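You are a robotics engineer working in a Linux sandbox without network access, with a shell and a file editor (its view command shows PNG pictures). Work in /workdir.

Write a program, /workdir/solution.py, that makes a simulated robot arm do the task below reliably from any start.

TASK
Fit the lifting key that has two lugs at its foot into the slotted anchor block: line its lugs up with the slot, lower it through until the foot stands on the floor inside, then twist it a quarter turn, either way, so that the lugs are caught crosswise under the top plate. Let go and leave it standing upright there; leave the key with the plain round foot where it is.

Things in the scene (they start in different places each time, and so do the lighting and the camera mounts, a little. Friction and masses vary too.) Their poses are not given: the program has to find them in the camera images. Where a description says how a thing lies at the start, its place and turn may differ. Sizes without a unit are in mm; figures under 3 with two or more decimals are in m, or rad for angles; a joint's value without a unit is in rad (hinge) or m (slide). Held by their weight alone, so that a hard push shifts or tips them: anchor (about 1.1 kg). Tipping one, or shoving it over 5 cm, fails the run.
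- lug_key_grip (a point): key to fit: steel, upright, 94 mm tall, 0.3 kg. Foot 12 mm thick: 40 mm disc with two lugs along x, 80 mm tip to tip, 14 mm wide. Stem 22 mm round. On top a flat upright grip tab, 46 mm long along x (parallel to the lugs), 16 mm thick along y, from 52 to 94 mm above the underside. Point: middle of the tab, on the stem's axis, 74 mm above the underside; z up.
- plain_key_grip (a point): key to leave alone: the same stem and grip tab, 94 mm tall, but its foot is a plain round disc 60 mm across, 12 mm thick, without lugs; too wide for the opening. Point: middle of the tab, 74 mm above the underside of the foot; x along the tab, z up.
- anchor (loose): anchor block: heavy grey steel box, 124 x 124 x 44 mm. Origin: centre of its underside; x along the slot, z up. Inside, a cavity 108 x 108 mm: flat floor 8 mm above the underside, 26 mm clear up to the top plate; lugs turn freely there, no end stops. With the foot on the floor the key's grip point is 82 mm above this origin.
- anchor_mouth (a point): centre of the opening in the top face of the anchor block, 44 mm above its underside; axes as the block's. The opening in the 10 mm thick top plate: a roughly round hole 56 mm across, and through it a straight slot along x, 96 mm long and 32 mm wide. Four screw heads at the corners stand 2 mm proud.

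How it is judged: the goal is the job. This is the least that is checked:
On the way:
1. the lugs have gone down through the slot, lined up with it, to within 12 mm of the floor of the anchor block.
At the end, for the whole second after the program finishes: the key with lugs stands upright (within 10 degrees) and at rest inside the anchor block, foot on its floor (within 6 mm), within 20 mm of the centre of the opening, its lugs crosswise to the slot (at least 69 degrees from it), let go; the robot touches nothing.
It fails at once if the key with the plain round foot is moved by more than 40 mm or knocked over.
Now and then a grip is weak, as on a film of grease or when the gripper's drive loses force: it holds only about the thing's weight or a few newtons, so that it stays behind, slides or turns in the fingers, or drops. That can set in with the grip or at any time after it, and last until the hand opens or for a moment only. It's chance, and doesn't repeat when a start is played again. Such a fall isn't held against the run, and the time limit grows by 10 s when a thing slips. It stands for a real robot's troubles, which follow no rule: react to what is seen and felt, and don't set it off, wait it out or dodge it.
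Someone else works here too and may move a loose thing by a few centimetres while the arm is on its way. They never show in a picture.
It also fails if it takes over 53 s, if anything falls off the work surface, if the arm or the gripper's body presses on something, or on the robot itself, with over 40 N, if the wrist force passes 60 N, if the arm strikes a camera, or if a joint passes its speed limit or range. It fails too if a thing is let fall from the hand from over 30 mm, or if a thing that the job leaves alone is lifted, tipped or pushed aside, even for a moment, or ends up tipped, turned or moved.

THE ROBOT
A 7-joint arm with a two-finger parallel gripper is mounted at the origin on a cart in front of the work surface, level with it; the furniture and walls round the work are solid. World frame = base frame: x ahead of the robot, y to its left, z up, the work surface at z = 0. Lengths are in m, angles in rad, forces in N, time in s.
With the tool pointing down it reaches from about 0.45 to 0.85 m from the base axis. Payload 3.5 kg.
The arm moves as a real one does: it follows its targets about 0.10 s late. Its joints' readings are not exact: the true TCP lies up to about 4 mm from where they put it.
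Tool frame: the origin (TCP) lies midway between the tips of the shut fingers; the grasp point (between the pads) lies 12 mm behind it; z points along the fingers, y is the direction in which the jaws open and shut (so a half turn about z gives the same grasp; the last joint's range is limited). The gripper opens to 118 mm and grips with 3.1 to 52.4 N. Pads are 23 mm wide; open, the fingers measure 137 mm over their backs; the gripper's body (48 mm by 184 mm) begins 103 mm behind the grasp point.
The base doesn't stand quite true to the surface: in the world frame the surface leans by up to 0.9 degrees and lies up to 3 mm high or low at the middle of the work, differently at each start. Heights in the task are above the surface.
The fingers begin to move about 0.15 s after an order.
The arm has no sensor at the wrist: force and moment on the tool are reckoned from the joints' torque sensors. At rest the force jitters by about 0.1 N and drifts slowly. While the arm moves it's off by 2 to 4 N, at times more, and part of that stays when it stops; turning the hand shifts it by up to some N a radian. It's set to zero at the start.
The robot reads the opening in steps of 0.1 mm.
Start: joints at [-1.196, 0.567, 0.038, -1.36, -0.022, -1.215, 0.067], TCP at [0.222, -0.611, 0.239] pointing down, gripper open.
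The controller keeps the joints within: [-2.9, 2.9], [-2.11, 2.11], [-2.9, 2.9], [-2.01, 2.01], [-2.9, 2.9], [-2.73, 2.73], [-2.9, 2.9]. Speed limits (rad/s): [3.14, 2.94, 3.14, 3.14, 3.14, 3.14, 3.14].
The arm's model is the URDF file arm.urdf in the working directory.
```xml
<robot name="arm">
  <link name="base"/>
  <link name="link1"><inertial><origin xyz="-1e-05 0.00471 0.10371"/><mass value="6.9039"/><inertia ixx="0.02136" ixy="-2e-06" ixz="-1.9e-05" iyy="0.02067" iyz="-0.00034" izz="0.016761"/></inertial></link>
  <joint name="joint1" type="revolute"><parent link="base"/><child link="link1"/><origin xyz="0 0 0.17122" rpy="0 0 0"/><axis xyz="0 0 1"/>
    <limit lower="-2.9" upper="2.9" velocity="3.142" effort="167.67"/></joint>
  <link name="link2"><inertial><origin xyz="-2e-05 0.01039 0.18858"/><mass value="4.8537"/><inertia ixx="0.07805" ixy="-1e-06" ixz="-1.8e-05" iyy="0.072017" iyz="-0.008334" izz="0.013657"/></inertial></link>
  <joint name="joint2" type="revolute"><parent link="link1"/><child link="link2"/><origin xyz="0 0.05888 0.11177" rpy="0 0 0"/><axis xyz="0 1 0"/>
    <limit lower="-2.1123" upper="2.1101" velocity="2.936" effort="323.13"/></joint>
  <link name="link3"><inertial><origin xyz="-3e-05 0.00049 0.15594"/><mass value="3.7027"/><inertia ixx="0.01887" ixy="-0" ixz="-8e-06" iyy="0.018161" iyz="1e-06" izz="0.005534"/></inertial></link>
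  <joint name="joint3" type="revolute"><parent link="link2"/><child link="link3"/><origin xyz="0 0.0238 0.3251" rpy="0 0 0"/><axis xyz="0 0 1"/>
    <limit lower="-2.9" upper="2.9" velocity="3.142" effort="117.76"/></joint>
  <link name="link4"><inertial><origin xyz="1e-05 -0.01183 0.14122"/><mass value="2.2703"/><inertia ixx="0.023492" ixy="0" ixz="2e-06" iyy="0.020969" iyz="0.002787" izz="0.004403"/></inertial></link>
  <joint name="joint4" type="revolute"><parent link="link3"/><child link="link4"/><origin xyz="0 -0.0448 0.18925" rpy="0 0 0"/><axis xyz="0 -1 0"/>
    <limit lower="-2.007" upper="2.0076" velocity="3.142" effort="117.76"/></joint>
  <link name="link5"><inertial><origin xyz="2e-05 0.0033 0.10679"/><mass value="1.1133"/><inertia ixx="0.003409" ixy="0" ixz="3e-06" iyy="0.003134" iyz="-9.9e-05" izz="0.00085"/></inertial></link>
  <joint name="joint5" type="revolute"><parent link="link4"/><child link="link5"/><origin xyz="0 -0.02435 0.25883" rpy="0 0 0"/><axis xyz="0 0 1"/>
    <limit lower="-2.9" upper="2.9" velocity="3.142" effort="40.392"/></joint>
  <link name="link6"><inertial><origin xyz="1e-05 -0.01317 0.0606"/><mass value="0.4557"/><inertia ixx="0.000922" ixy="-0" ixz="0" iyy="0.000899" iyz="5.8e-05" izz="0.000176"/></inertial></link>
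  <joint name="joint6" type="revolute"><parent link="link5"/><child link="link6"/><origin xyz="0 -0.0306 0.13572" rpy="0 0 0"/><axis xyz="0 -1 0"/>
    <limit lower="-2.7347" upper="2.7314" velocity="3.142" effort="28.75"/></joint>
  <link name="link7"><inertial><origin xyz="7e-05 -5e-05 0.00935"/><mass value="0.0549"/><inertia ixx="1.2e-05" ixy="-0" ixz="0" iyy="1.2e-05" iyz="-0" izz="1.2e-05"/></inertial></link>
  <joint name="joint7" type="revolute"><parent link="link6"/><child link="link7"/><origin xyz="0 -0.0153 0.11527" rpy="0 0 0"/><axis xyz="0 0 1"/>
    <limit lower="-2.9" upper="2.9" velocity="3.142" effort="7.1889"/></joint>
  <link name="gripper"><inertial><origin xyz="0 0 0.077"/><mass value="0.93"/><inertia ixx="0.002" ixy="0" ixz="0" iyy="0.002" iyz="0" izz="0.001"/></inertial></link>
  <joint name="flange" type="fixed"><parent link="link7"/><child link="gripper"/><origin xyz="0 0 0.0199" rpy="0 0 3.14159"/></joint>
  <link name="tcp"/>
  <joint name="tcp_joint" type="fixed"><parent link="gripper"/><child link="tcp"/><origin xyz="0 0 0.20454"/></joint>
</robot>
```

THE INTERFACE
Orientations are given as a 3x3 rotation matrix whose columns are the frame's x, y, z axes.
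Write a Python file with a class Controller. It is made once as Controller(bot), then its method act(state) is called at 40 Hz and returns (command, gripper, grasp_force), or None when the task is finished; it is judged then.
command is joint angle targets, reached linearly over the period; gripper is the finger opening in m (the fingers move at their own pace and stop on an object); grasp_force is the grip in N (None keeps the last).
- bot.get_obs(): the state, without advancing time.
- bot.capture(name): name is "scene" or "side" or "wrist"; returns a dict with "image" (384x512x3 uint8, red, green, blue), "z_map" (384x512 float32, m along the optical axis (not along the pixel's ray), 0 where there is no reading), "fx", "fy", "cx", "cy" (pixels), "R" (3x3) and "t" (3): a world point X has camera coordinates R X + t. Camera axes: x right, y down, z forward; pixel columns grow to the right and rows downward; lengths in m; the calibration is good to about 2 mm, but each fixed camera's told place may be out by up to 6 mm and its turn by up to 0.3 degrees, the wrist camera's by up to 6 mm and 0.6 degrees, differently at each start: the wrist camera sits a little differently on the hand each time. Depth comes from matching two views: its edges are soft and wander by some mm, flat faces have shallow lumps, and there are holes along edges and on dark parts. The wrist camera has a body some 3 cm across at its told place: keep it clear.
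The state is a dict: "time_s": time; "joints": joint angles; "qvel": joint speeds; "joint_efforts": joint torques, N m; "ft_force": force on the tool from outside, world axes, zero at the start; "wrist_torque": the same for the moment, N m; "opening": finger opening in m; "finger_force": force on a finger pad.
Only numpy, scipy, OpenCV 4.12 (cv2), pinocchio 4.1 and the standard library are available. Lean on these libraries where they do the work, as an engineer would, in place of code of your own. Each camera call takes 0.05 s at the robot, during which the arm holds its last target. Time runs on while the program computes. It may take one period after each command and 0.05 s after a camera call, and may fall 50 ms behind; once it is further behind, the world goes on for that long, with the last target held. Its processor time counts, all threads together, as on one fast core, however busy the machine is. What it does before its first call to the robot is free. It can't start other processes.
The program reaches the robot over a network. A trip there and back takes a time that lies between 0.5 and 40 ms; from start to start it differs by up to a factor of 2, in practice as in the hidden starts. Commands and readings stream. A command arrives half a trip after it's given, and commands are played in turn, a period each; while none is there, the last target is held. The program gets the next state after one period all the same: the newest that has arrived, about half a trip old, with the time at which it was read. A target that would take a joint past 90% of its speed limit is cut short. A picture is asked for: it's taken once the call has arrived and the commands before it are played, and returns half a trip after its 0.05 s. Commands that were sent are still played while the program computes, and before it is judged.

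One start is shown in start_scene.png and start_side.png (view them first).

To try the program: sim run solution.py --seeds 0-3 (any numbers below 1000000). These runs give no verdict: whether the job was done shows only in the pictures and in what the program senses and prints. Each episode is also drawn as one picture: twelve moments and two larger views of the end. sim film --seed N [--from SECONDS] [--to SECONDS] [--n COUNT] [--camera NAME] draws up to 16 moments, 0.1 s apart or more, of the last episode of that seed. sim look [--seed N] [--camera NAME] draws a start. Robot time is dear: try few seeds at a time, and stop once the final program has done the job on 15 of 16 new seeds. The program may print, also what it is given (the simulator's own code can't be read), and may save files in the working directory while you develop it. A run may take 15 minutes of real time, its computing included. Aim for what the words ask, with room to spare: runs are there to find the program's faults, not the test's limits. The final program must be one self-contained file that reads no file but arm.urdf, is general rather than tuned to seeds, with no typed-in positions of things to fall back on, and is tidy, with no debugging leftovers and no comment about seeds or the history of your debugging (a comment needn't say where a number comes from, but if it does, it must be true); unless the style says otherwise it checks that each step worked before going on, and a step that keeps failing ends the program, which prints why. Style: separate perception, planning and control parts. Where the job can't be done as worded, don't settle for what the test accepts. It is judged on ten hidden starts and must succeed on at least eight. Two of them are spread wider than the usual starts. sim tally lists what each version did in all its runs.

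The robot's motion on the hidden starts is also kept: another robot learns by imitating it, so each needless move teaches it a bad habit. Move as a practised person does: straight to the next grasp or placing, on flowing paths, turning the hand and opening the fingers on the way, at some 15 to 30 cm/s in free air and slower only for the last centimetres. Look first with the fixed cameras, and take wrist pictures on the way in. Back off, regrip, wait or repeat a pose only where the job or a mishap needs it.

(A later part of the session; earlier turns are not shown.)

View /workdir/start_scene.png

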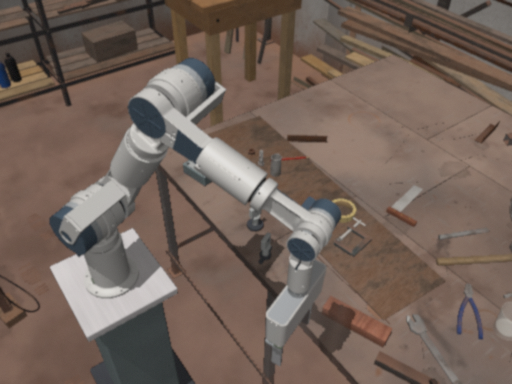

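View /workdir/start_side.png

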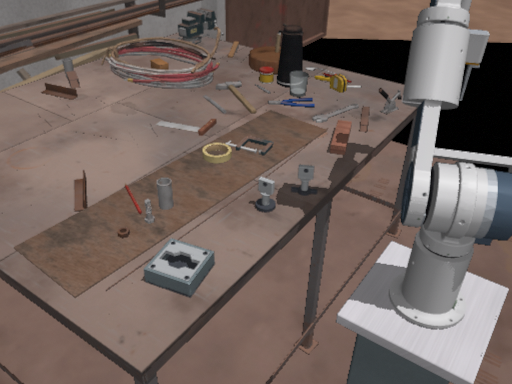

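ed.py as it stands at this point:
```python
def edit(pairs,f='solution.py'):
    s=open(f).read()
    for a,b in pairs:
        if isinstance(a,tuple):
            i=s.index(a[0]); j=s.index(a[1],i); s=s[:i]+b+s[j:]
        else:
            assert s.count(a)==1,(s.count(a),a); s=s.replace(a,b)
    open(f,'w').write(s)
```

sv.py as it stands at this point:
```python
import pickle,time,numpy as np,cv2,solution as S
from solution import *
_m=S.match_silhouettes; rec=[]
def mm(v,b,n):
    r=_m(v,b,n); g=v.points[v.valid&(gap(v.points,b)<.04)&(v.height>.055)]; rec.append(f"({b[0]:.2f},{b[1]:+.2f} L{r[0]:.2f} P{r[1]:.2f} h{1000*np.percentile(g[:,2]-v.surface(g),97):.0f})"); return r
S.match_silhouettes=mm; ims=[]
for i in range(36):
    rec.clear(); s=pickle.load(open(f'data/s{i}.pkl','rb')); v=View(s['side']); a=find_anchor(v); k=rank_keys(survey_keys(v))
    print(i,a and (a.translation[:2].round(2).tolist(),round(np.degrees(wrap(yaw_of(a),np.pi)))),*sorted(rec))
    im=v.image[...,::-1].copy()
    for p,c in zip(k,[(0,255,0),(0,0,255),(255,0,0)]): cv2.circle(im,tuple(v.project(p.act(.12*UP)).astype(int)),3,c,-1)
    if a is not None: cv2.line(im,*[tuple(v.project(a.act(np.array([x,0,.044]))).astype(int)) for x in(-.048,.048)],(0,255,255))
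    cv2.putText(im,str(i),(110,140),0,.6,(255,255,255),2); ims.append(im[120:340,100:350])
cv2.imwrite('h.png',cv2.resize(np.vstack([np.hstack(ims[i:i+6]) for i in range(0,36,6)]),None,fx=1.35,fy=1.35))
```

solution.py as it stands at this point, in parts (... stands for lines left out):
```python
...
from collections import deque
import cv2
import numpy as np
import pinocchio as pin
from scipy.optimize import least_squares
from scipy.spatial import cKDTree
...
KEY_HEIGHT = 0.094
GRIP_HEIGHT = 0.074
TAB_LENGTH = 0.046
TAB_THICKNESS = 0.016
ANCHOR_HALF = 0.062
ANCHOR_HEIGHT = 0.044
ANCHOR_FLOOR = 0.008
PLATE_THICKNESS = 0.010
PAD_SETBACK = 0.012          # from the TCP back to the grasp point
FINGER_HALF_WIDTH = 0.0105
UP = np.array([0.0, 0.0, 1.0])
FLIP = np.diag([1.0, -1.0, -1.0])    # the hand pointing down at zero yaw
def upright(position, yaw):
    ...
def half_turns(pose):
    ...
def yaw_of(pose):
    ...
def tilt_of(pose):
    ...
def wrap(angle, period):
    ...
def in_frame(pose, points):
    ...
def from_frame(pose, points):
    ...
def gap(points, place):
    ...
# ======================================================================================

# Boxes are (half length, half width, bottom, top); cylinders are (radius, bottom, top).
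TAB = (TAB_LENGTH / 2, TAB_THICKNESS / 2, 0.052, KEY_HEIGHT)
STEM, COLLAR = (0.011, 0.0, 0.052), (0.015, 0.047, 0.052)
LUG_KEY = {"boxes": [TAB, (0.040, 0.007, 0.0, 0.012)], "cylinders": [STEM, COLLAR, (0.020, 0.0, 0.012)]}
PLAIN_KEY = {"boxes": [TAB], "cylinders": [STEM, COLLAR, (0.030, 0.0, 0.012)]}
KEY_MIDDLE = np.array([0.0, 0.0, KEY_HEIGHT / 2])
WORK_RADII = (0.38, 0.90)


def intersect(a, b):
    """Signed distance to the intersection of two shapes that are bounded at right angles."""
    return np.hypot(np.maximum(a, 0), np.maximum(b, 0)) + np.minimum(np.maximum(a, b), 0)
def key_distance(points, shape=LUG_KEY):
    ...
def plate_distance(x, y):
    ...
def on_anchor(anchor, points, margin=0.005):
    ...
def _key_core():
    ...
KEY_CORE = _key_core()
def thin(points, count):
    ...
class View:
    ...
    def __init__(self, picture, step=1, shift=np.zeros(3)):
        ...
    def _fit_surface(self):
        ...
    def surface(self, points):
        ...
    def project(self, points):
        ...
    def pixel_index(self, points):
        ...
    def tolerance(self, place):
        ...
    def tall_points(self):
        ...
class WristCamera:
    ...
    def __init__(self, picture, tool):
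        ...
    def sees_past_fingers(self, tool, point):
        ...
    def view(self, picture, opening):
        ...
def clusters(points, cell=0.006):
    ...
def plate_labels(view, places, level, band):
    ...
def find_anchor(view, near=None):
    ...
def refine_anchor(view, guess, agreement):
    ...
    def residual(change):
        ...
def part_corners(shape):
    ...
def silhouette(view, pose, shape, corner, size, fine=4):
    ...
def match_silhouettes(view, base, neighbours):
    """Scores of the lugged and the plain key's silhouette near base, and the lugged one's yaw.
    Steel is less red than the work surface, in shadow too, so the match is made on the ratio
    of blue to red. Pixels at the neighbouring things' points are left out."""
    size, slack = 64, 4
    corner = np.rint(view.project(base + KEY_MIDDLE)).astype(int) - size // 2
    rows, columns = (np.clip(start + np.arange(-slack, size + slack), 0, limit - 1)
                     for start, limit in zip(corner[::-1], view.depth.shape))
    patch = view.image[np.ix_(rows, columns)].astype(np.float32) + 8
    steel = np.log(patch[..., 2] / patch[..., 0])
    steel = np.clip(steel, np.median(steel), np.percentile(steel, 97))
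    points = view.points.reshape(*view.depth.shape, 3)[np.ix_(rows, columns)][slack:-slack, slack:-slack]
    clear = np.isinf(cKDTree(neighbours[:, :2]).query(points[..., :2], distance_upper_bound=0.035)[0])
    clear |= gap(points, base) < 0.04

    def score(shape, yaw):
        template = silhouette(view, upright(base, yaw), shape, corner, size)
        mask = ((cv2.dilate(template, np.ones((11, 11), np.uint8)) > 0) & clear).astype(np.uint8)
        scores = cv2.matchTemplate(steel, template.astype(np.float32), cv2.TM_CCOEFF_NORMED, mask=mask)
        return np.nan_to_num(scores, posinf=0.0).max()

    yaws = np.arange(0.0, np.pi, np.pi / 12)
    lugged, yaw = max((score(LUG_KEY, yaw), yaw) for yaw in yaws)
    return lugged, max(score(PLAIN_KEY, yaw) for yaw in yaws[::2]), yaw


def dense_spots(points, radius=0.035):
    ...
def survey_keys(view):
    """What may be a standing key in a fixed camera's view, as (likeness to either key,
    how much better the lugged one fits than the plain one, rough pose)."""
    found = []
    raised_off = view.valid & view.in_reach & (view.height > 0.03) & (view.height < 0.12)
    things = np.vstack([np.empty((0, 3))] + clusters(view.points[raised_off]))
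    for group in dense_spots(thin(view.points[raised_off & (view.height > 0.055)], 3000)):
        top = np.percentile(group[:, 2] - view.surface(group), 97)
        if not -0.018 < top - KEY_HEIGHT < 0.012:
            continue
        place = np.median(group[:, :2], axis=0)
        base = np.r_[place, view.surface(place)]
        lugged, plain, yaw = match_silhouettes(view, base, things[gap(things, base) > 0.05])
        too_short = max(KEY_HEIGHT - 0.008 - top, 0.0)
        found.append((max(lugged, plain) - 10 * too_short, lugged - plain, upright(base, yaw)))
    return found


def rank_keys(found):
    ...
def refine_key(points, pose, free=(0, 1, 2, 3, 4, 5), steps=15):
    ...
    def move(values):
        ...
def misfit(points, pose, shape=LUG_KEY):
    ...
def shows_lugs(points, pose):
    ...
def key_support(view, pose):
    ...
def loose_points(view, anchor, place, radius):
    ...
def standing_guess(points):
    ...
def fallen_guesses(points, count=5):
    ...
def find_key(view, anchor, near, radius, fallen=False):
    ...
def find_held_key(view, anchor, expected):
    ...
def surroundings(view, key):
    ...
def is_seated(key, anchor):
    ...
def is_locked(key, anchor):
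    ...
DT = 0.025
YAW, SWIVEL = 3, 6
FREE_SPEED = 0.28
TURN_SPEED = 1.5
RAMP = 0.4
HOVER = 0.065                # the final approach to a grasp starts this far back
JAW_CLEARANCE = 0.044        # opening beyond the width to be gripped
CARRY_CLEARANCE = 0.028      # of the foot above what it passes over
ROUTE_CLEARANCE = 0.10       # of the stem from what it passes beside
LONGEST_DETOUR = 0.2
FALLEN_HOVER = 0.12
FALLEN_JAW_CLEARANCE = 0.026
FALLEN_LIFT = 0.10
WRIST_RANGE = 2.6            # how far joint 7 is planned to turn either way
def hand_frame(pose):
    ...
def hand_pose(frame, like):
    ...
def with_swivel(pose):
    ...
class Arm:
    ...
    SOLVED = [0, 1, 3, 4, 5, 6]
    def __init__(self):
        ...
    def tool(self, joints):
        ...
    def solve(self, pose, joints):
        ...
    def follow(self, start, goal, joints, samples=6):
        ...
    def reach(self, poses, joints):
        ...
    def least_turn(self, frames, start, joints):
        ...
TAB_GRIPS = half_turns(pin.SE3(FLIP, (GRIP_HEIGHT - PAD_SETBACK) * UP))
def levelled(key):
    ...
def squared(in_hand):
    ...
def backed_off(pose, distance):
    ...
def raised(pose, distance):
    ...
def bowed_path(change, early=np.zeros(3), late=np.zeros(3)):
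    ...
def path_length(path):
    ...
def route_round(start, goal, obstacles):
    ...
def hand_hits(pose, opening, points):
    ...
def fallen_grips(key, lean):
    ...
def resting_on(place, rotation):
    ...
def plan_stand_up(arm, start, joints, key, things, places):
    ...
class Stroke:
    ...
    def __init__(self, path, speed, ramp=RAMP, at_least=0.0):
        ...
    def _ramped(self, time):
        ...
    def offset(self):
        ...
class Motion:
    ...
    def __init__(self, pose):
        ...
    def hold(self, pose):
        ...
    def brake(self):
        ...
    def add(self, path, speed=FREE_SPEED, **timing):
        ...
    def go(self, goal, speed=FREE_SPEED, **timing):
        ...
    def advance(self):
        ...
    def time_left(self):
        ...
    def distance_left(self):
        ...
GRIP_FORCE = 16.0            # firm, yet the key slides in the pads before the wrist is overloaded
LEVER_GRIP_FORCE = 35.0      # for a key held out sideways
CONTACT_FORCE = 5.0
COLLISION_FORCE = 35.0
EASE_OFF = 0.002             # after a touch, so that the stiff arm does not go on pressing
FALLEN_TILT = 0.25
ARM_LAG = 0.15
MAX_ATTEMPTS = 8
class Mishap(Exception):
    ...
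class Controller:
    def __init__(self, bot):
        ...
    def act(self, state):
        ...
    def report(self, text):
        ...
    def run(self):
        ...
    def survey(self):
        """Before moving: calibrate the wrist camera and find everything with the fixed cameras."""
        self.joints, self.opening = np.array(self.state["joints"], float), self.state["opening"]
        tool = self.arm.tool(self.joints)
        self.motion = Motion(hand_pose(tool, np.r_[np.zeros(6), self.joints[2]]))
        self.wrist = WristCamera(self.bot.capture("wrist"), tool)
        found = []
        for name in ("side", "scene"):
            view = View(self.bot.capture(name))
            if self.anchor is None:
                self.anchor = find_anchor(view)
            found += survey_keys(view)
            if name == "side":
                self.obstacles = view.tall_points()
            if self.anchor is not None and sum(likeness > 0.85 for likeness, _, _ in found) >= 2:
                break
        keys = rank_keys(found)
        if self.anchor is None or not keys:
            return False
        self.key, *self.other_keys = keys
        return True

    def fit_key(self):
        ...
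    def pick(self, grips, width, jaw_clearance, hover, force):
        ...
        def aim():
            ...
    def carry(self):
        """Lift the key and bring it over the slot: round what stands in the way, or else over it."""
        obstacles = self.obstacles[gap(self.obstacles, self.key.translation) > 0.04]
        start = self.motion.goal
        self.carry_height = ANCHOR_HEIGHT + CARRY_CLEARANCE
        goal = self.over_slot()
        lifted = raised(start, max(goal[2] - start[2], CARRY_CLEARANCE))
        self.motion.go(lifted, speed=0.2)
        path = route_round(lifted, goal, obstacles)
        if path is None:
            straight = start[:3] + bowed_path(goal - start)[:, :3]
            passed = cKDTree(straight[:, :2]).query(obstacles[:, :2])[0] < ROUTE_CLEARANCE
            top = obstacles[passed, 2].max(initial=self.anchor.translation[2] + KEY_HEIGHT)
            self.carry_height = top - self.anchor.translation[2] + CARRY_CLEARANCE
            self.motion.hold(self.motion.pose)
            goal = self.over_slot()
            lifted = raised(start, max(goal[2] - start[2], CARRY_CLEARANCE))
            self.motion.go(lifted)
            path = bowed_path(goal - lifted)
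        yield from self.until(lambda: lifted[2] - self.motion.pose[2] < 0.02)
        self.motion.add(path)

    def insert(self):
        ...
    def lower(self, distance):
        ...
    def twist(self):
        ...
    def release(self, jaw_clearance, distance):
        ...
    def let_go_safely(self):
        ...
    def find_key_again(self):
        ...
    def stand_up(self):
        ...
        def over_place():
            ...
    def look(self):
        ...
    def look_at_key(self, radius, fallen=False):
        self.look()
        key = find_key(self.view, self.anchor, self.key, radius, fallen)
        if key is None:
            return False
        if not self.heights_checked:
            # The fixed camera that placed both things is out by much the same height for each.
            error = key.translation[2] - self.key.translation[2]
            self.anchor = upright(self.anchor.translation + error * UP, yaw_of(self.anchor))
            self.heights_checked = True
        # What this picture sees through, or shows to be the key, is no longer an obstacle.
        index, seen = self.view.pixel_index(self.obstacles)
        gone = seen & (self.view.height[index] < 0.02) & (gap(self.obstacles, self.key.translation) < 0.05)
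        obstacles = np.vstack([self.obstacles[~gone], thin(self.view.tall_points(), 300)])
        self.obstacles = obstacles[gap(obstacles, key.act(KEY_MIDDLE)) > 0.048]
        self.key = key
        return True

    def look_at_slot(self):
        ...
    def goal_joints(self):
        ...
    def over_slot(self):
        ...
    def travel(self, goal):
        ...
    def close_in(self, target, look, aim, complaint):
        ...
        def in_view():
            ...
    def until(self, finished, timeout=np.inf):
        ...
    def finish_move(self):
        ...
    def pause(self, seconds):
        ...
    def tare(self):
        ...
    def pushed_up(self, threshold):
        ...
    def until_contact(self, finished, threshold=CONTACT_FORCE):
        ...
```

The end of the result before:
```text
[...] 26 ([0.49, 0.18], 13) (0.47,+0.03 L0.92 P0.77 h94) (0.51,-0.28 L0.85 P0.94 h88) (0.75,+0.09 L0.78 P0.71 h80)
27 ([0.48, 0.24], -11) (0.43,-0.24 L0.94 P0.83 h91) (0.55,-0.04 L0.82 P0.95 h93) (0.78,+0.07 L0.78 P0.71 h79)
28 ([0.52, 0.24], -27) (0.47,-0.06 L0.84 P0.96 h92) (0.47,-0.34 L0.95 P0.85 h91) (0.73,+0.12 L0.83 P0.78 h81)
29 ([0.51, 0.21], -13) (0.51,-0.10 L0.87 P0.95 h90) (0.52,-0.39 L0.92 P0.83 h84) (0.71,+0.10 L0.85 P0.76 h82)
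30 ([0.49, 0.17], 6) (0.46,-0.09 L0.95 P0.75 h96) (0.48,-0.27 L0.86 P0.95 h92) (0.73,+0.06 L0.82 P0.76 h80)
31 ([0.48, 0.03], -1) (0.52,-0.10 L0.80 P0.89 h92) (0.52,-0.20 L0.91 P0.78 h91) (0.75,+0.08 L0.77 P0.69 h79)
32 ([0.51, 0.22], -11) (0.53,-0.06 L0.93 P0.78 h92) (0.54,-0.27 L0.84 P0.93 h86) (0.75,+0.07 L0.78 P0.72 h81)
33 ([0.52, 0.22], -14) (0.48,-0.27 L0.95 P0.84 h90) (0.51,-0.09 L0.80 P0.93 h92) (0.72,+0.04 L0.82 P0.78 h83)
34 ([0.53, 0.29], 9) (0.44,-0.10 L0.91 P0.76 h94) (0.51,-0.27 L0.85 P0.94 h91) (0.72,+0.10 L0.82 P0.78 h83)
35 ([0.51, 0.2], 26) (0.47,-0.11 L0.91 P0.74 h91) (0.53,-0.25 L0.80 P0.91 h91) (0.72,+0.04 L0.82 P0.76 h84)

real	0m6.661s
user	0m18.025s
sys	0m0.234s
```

```bash
cd /workdir; python3 - <<'E'
from ed import edit
edit([
('''KEY_MIDDLE = np''','''POST = {"boxes": [], "cylinders": [(TAB_LENGTH / 2, 0.0, 0.9 * KEY_HEIGHT)]}    # key-sized, but no key
KEY_MIDDLE = np'''),
('''    """Scores of the lugged and the plain key's silhouette near base, and the lugged one's yaw.''',
'''    """Scores of the silhouettes of the lugged key, the plain key and a post near base, and the lugs' yaw.'''),
("for yaw in yaws[::2]), yaw","for yaw in yaws[::2]), score(POST, 0.0), yaw"),
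('''        lugged, plain, yaw = match_silhouettes(view, base, things[gap(things, base) > 0.05])
        too_short = max(KEY_HEIGHT - 0.008 - top, 0.0)
        found.append((max(lugged, plain) - 10 * too_short, lugged - plain, upright(base, yaw)))
''','''        lugged, plain, post, yaw = match_silhouettes(view, base, things[gap(things, base) > 0.05])
        likeness = max(lugged, plain)
        found.append((likeness - max(post - likeness, 0.0), lugged - plain, upright(base, yaw)))
'''),
("sum(likeness > 0.85 for","sum(likeness > 0.82 for"),
('''        # What this picture sees through, or shows to be the key, is no longer an obstacle.
        index, seen = self.view.pixel_index(self.obstacles)
        gone = seen & (self.view.height[index] < 0.02) & (gap(self.obstacles, self.key.translation) < 0.05)
''','''        # Neither the key itself nor what this picture sees through is an obstacle.
        index, seen = self.view.pixel_index(self.obstacles)
        gone = (seen & (self.view.height[index] < 0.02)) | (gap(self.obstacles, self.key.translation) < 0.04)
'''),
('''        obstacles = self.obstacles[gap(self.obstacles, self.key.translation) > 0.04]
        start = self.motion.goal
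''','''        start, obstacles = self.motion.goal, self.obstacles
'''),
])
E
export OMP_NUM_THREADS=1 OPENBLAS_NUM_THREADS=1
sed -i 's/P{r\[1\]:.2f} h/P{r[1]:.2f} C{r[2]:.2f} h/' sv.py; python3 sv.py | cut -c1-200 | head -16
cat > t3.py <<'E'
import pickle,time,numpy as np,cv2
from solution import *
ims=[]
for i in range(36):
    s=pickle.load(open(f'data/s{i}.pkl','rb')); v=View(s['side']); a=find_anchor(v); k=rank_keys(survey_keys(v))[0]
    ob=v.tall_points(); ob=ob[gap(ob,k.translation)>.048]
    st=np.r_[k.translation,0,0,0,0]; g=np.r_[a.translation,0,0,0,0]; t=time.process_time(); p=route_round(st,g,ob); t=time.process_time()-t
    im=np.full((200,400,3),255,np.uint8); px=lambda q:(int(200-q[1]*450),int(200-(q[0]-.38)*450))
    for q in ob: cv2.circle(im,px(q),0,(0,0,0))
    cv2.circle(im,px(st),18,(0,160,0)); cv2.circle(im,px(g),28,(255,0,0))
    if p is not None:
        for q in st+p: cv2.circle(im,px(q),1,(0,0,255))
    cv2.putText(im,f"{i} {t*1000:.0f}ms",(5,15),0,.5,(0,0,0)); ims.append(im[:,:380])
cv2.imwrite('h.png',np.vstack([np.hstack(ims[i:i+4]) for i in range(0,36,4)]))
arm=Arm(); q0=s['state']['joints']; p0=hand_pose(arm.tool(q0),np.r_[np.zeros(6),q0[2]])
for xy in ([.5,0],[.6,-.1],[.52,.25]):
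  for hd in range(0,360,30):
    key=resting_on(np.r_[xy,0],pin.rpy.rpyToMatrix(0,0,np.radians(hd+90))@pin.rpy.rpyToMatrix(np.radians(98),0,0))
    st=with_swivel(np.r_[xy,.22,0,0,0,-.4]); q=arm.follow(p0,st,q0,20)[-1]
    t=time.process_time(); r=plan_stand_up(arm,st,q,key,np.empty((0,3)),np.array([[*xy,0.]])); t=time.process_time()-t
    print(xy,hd,r and (round(np.degrees(np.arccos(-(key*r[0]).rotation[2,2]))),round((key*r[0]).translation[2],3),r[1],round(np.degrees(tilt_of(r[2]))),round(np.degrees(yaw_of(r[2])))),round(t,3))
E
python3 t3.py
```

View /workdir/h.png

```text
0 ([0.49, 0.13], -27) (0.49,-0.33 L0.95 P0.83 C0.78 h89) (0.51,-0.05 L0.77 P0.94 C0.80 h93) (0.73,+0.06 L0.81 P0.75 C0.91 h81)
1 ([0.52, 0.39], 25) (0.48,-0.12 L0.84 P0.95 C0.87 h94) (0.50,-0.35 L0.94 P0.85 C0.82 h86) (0.77,+0.08 L0.77 P0.70 C0.86 h79)
2 ([0.52, 0.17], -21) (0.50,-0.26 L0.96 P0.85 C0.83 h92) (0.52,-0.07 L0.77 P0.94 C0.76 h93) (0.74,+0.07 L0.82 P0.79 C0.92 h80)
3 ([0.5, 0.07], 5) (0.45,-0.06 L0.81 P0.93 C0.86 h91) (0.51,-0.23 L0.93 P0.80 C0.63 h89) (0.75,+0.09 L0.74 P0.69 C0.85 h80)
4 ([0.54, 0.2], 1) (0.48,-0.04 L0.93 P0.78 C0.78 h92) (0.54,-0.28 L0.87 P0.95 C0.85 h88) (0.74,+0.10 L0.81 P0.75 C0.88 h84) (0.77,+0.07 L0.71 P0.70 C0.76 h81)
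5 ([0.5, 0.37], -12) (0.47,-0.09 L0.92 P0.78 C0.73 h90) (0.47,-0.25 L0.84 P0.94 C0.85 h90) (0.75,+0.10 L0.82 P0.76 C0.91 h81)
6 ([0.49, 0.22], -7) (0.45,-0.15 L0.90 P0.78 C0.72 h93) (0.52,-0.31 L0.84 P0.93 C0.84 h90) (0.75,+0.08 L0.79 P0.74 C0.89 h80)
7 ([0.5, 0.17], -16) (0.49,-0.04 L0.80 P0.94 C0.83 h92) (0.54,-0.33 L0.93 P0.83 C0.80 h89) (0.73,+0.10 L0.82 P0.75 C0.91 h81)
8 ([0.49, 0.37], 17) (0.46,-0.22 L0.87 P0.76 C0.74 h93) (0.51,-0.29 L0.88 P0.93 C0.83 h95) (0.69,+0.07 L0.82 P0.77 C0.89 h80)
9 ([0.54, 0.18], 17) (0.50,-0.03 L0.93 P0.79 C0.80 h91) (0.50,-0.29 L0.87 P0.96 C0.88 h90) (0.76,+0.11 L0.79 P0.72 C0.87 h82)
10 ([0.51, 0.16], -19) (0.51,-0.09 L0.86 P0.93 C0.85 h92) (0.52,-0.25 L0.94 P0.82 C0.69 h94) (0.76,+0.06 L0.77 P0.70 C0.87 h80)
11 ([0.51, 0.12], -27) (0.51,-0.09 L0.97 P0.81 C0.83 h93) (0.52,-0.23 L0.87 P0.96 C0.85 h91) (0.74,+0.06 L0.80 P0.75 C0.91 h81)
12 ([0.52, 0.29], -18) (0.46,-0.30 L0.95 P0.83 C0.80 h94) (0.52,-0.10 L0.84 P0.95 C0.88 h89) (0.69,+0.09 L0.82 P0.76 C0.89 h81)
13 ([0.53, 0.27], -12) (0.47,-0.07 L0.81 P0.94 C0.81 h92) (0.54,-0.24 L0.91 P0.80 C0.74 h92) (0.72,+0.09 L0.81 P0.77 C0.90 h84) (0.75,+0.07 L0.74 P0.71 C0.86 h82)
14 ([0.51, 0.14], 23) (0.47,-0.10 L0.92 P0.78 C0.70 h90) (0.55,-0.26 L0.81 P0.91 C0.73 h88) (0.76,+0.08 L0.80 P0.73 C0.90 h81)
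15 ([0.52, 0.24], -27) (0.45,-0.03 L0.95 P0.79 C0.79 h94) (0.54,-0.27 L0.85 P0.94 C0.88 h93) (0.73,+0.07 L0.83 P0.79 C0.91 h80)
[0.5, 0] 0 (46, np.float64(0.014), 0.046, 0, 180) 0.011
[0.5, 0] 30 (46, np.float64(0.014), 0.046, 0, 150) 0.008
[0.5, 0] 60 (46, np.float64(0.014), 0.046, 0, 150) 0.006
[0.5, 0] 90 (46, np.float64(0.014), 0.046, 0, 180) 0.006
[0.5, 0] 120 (0, np.float64(0.013), 0.046, 98, 143) 0.009
[0.5, 0] 150 (0, np.float64(0.013), 0.046, 98, 145) 0.009
[0.5, 0] 180 (0, np.float64(0.013), 0.046, 98, 33) 0.009
[0.5, 0] 210 (0, np.float64(0.013), 0.046, 98, 35) 0.009
[0.5, 0] 240 (46, np.float64(0.014), 0.046, 0, -30) 0.007
[0.5, 0] 270 (46, np.float64(0.014), 0.046, 0, 0) 0.007
[0.5, 0] 300 (46, np.float64(0.014), 0.046, 0, 0) 0.008
[0.5, 0] 330 (46, np.float64(0.014), 0.046, 0, -30) 0.011
[0.6, -0.1] 0 (29, np.float64(0.013), 0.046, 0, 150) 0.013
[0.6, -0.1] 30 (37, np.float64(0.013), 0.046, 0, 150) 0.011
[0.6, -0.1] 60 (46, np.float64(0.014), 0.046, 0, 150) 0.006
[0.6, -0.1] 90 (46, np.float64(0.014), 0.046, 0, 180) 0.006
[0.6, -0.1] 120 (0, np.float64(0.013), 0.046, 98, 135) 0.011
[0.6, -0.1] 150 (0, np.float64(0.013), 0.046, 98, 136) 0.01
[0.6, -0.1] 180 (0, np.float64(0.013), 0.046, 98, 24) 0.01
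[0.6, -0.1] 210 (37, np.float64(0.013), 0.046, 0, -30) 0.011
[0.6, -0.1] 240 (46, np.float64(0.014), 0.046, 0, -30) 0.007
[0.6, -0.1] 270 (46, np.float64(0.014), 0.046, 0, 0) 0.007
[0.6, -0.1] 300 (46, np.float64(0.014), 0.046, 0, 0) 0.008
[0.6, -0.1] 330 (37, np.float64(0.013), 0.046, 0, 0) 0.011
[0.52, 0.25] 0 (37, np.float64(0.013), 0.046, 0, 30) 0.011
[0.52, 0.25] 30 (37, np.float64(0.013), 0.046, 0, 180) 0.011
[0.52, 0.25] 60 (46, np.float64(0.014), 0.046, 0, 180) 0.008
[0.52, 0.25] 90 (46, np.float64(0.014), 0.046, 0, 180) 0.007
[0.52, 0.25] 120 (46, np.float64(0.014), 0.046, 0, -150) 0.006
[0.52, 0.25] 150 (0, np.float64(0.013), 0.046, 98, 169) 0.009
[0.52, 0.25] 180 (0, np.float64(0.013), 0.046, 98, 171) 0.009
[0.52, 0.25] 210 (0, np.float64(0.013), 0.046, 98, 59) 0.009
[0.52, 0.25] 240 (29, np.float64(0.013), 0.046, 0, 0) 0.01
[0.52, 0.25] 270 (46, np.float64(0.014), 0.046, 0, 0) 0.007
[0.52, 0.25] 300 (46, np.float64(0.014), 0.046, 0, 30) 0.007
[0.52, 0.25] 330 (46, np.float64(0.014), 0.046, 0, 30) 0.008
```

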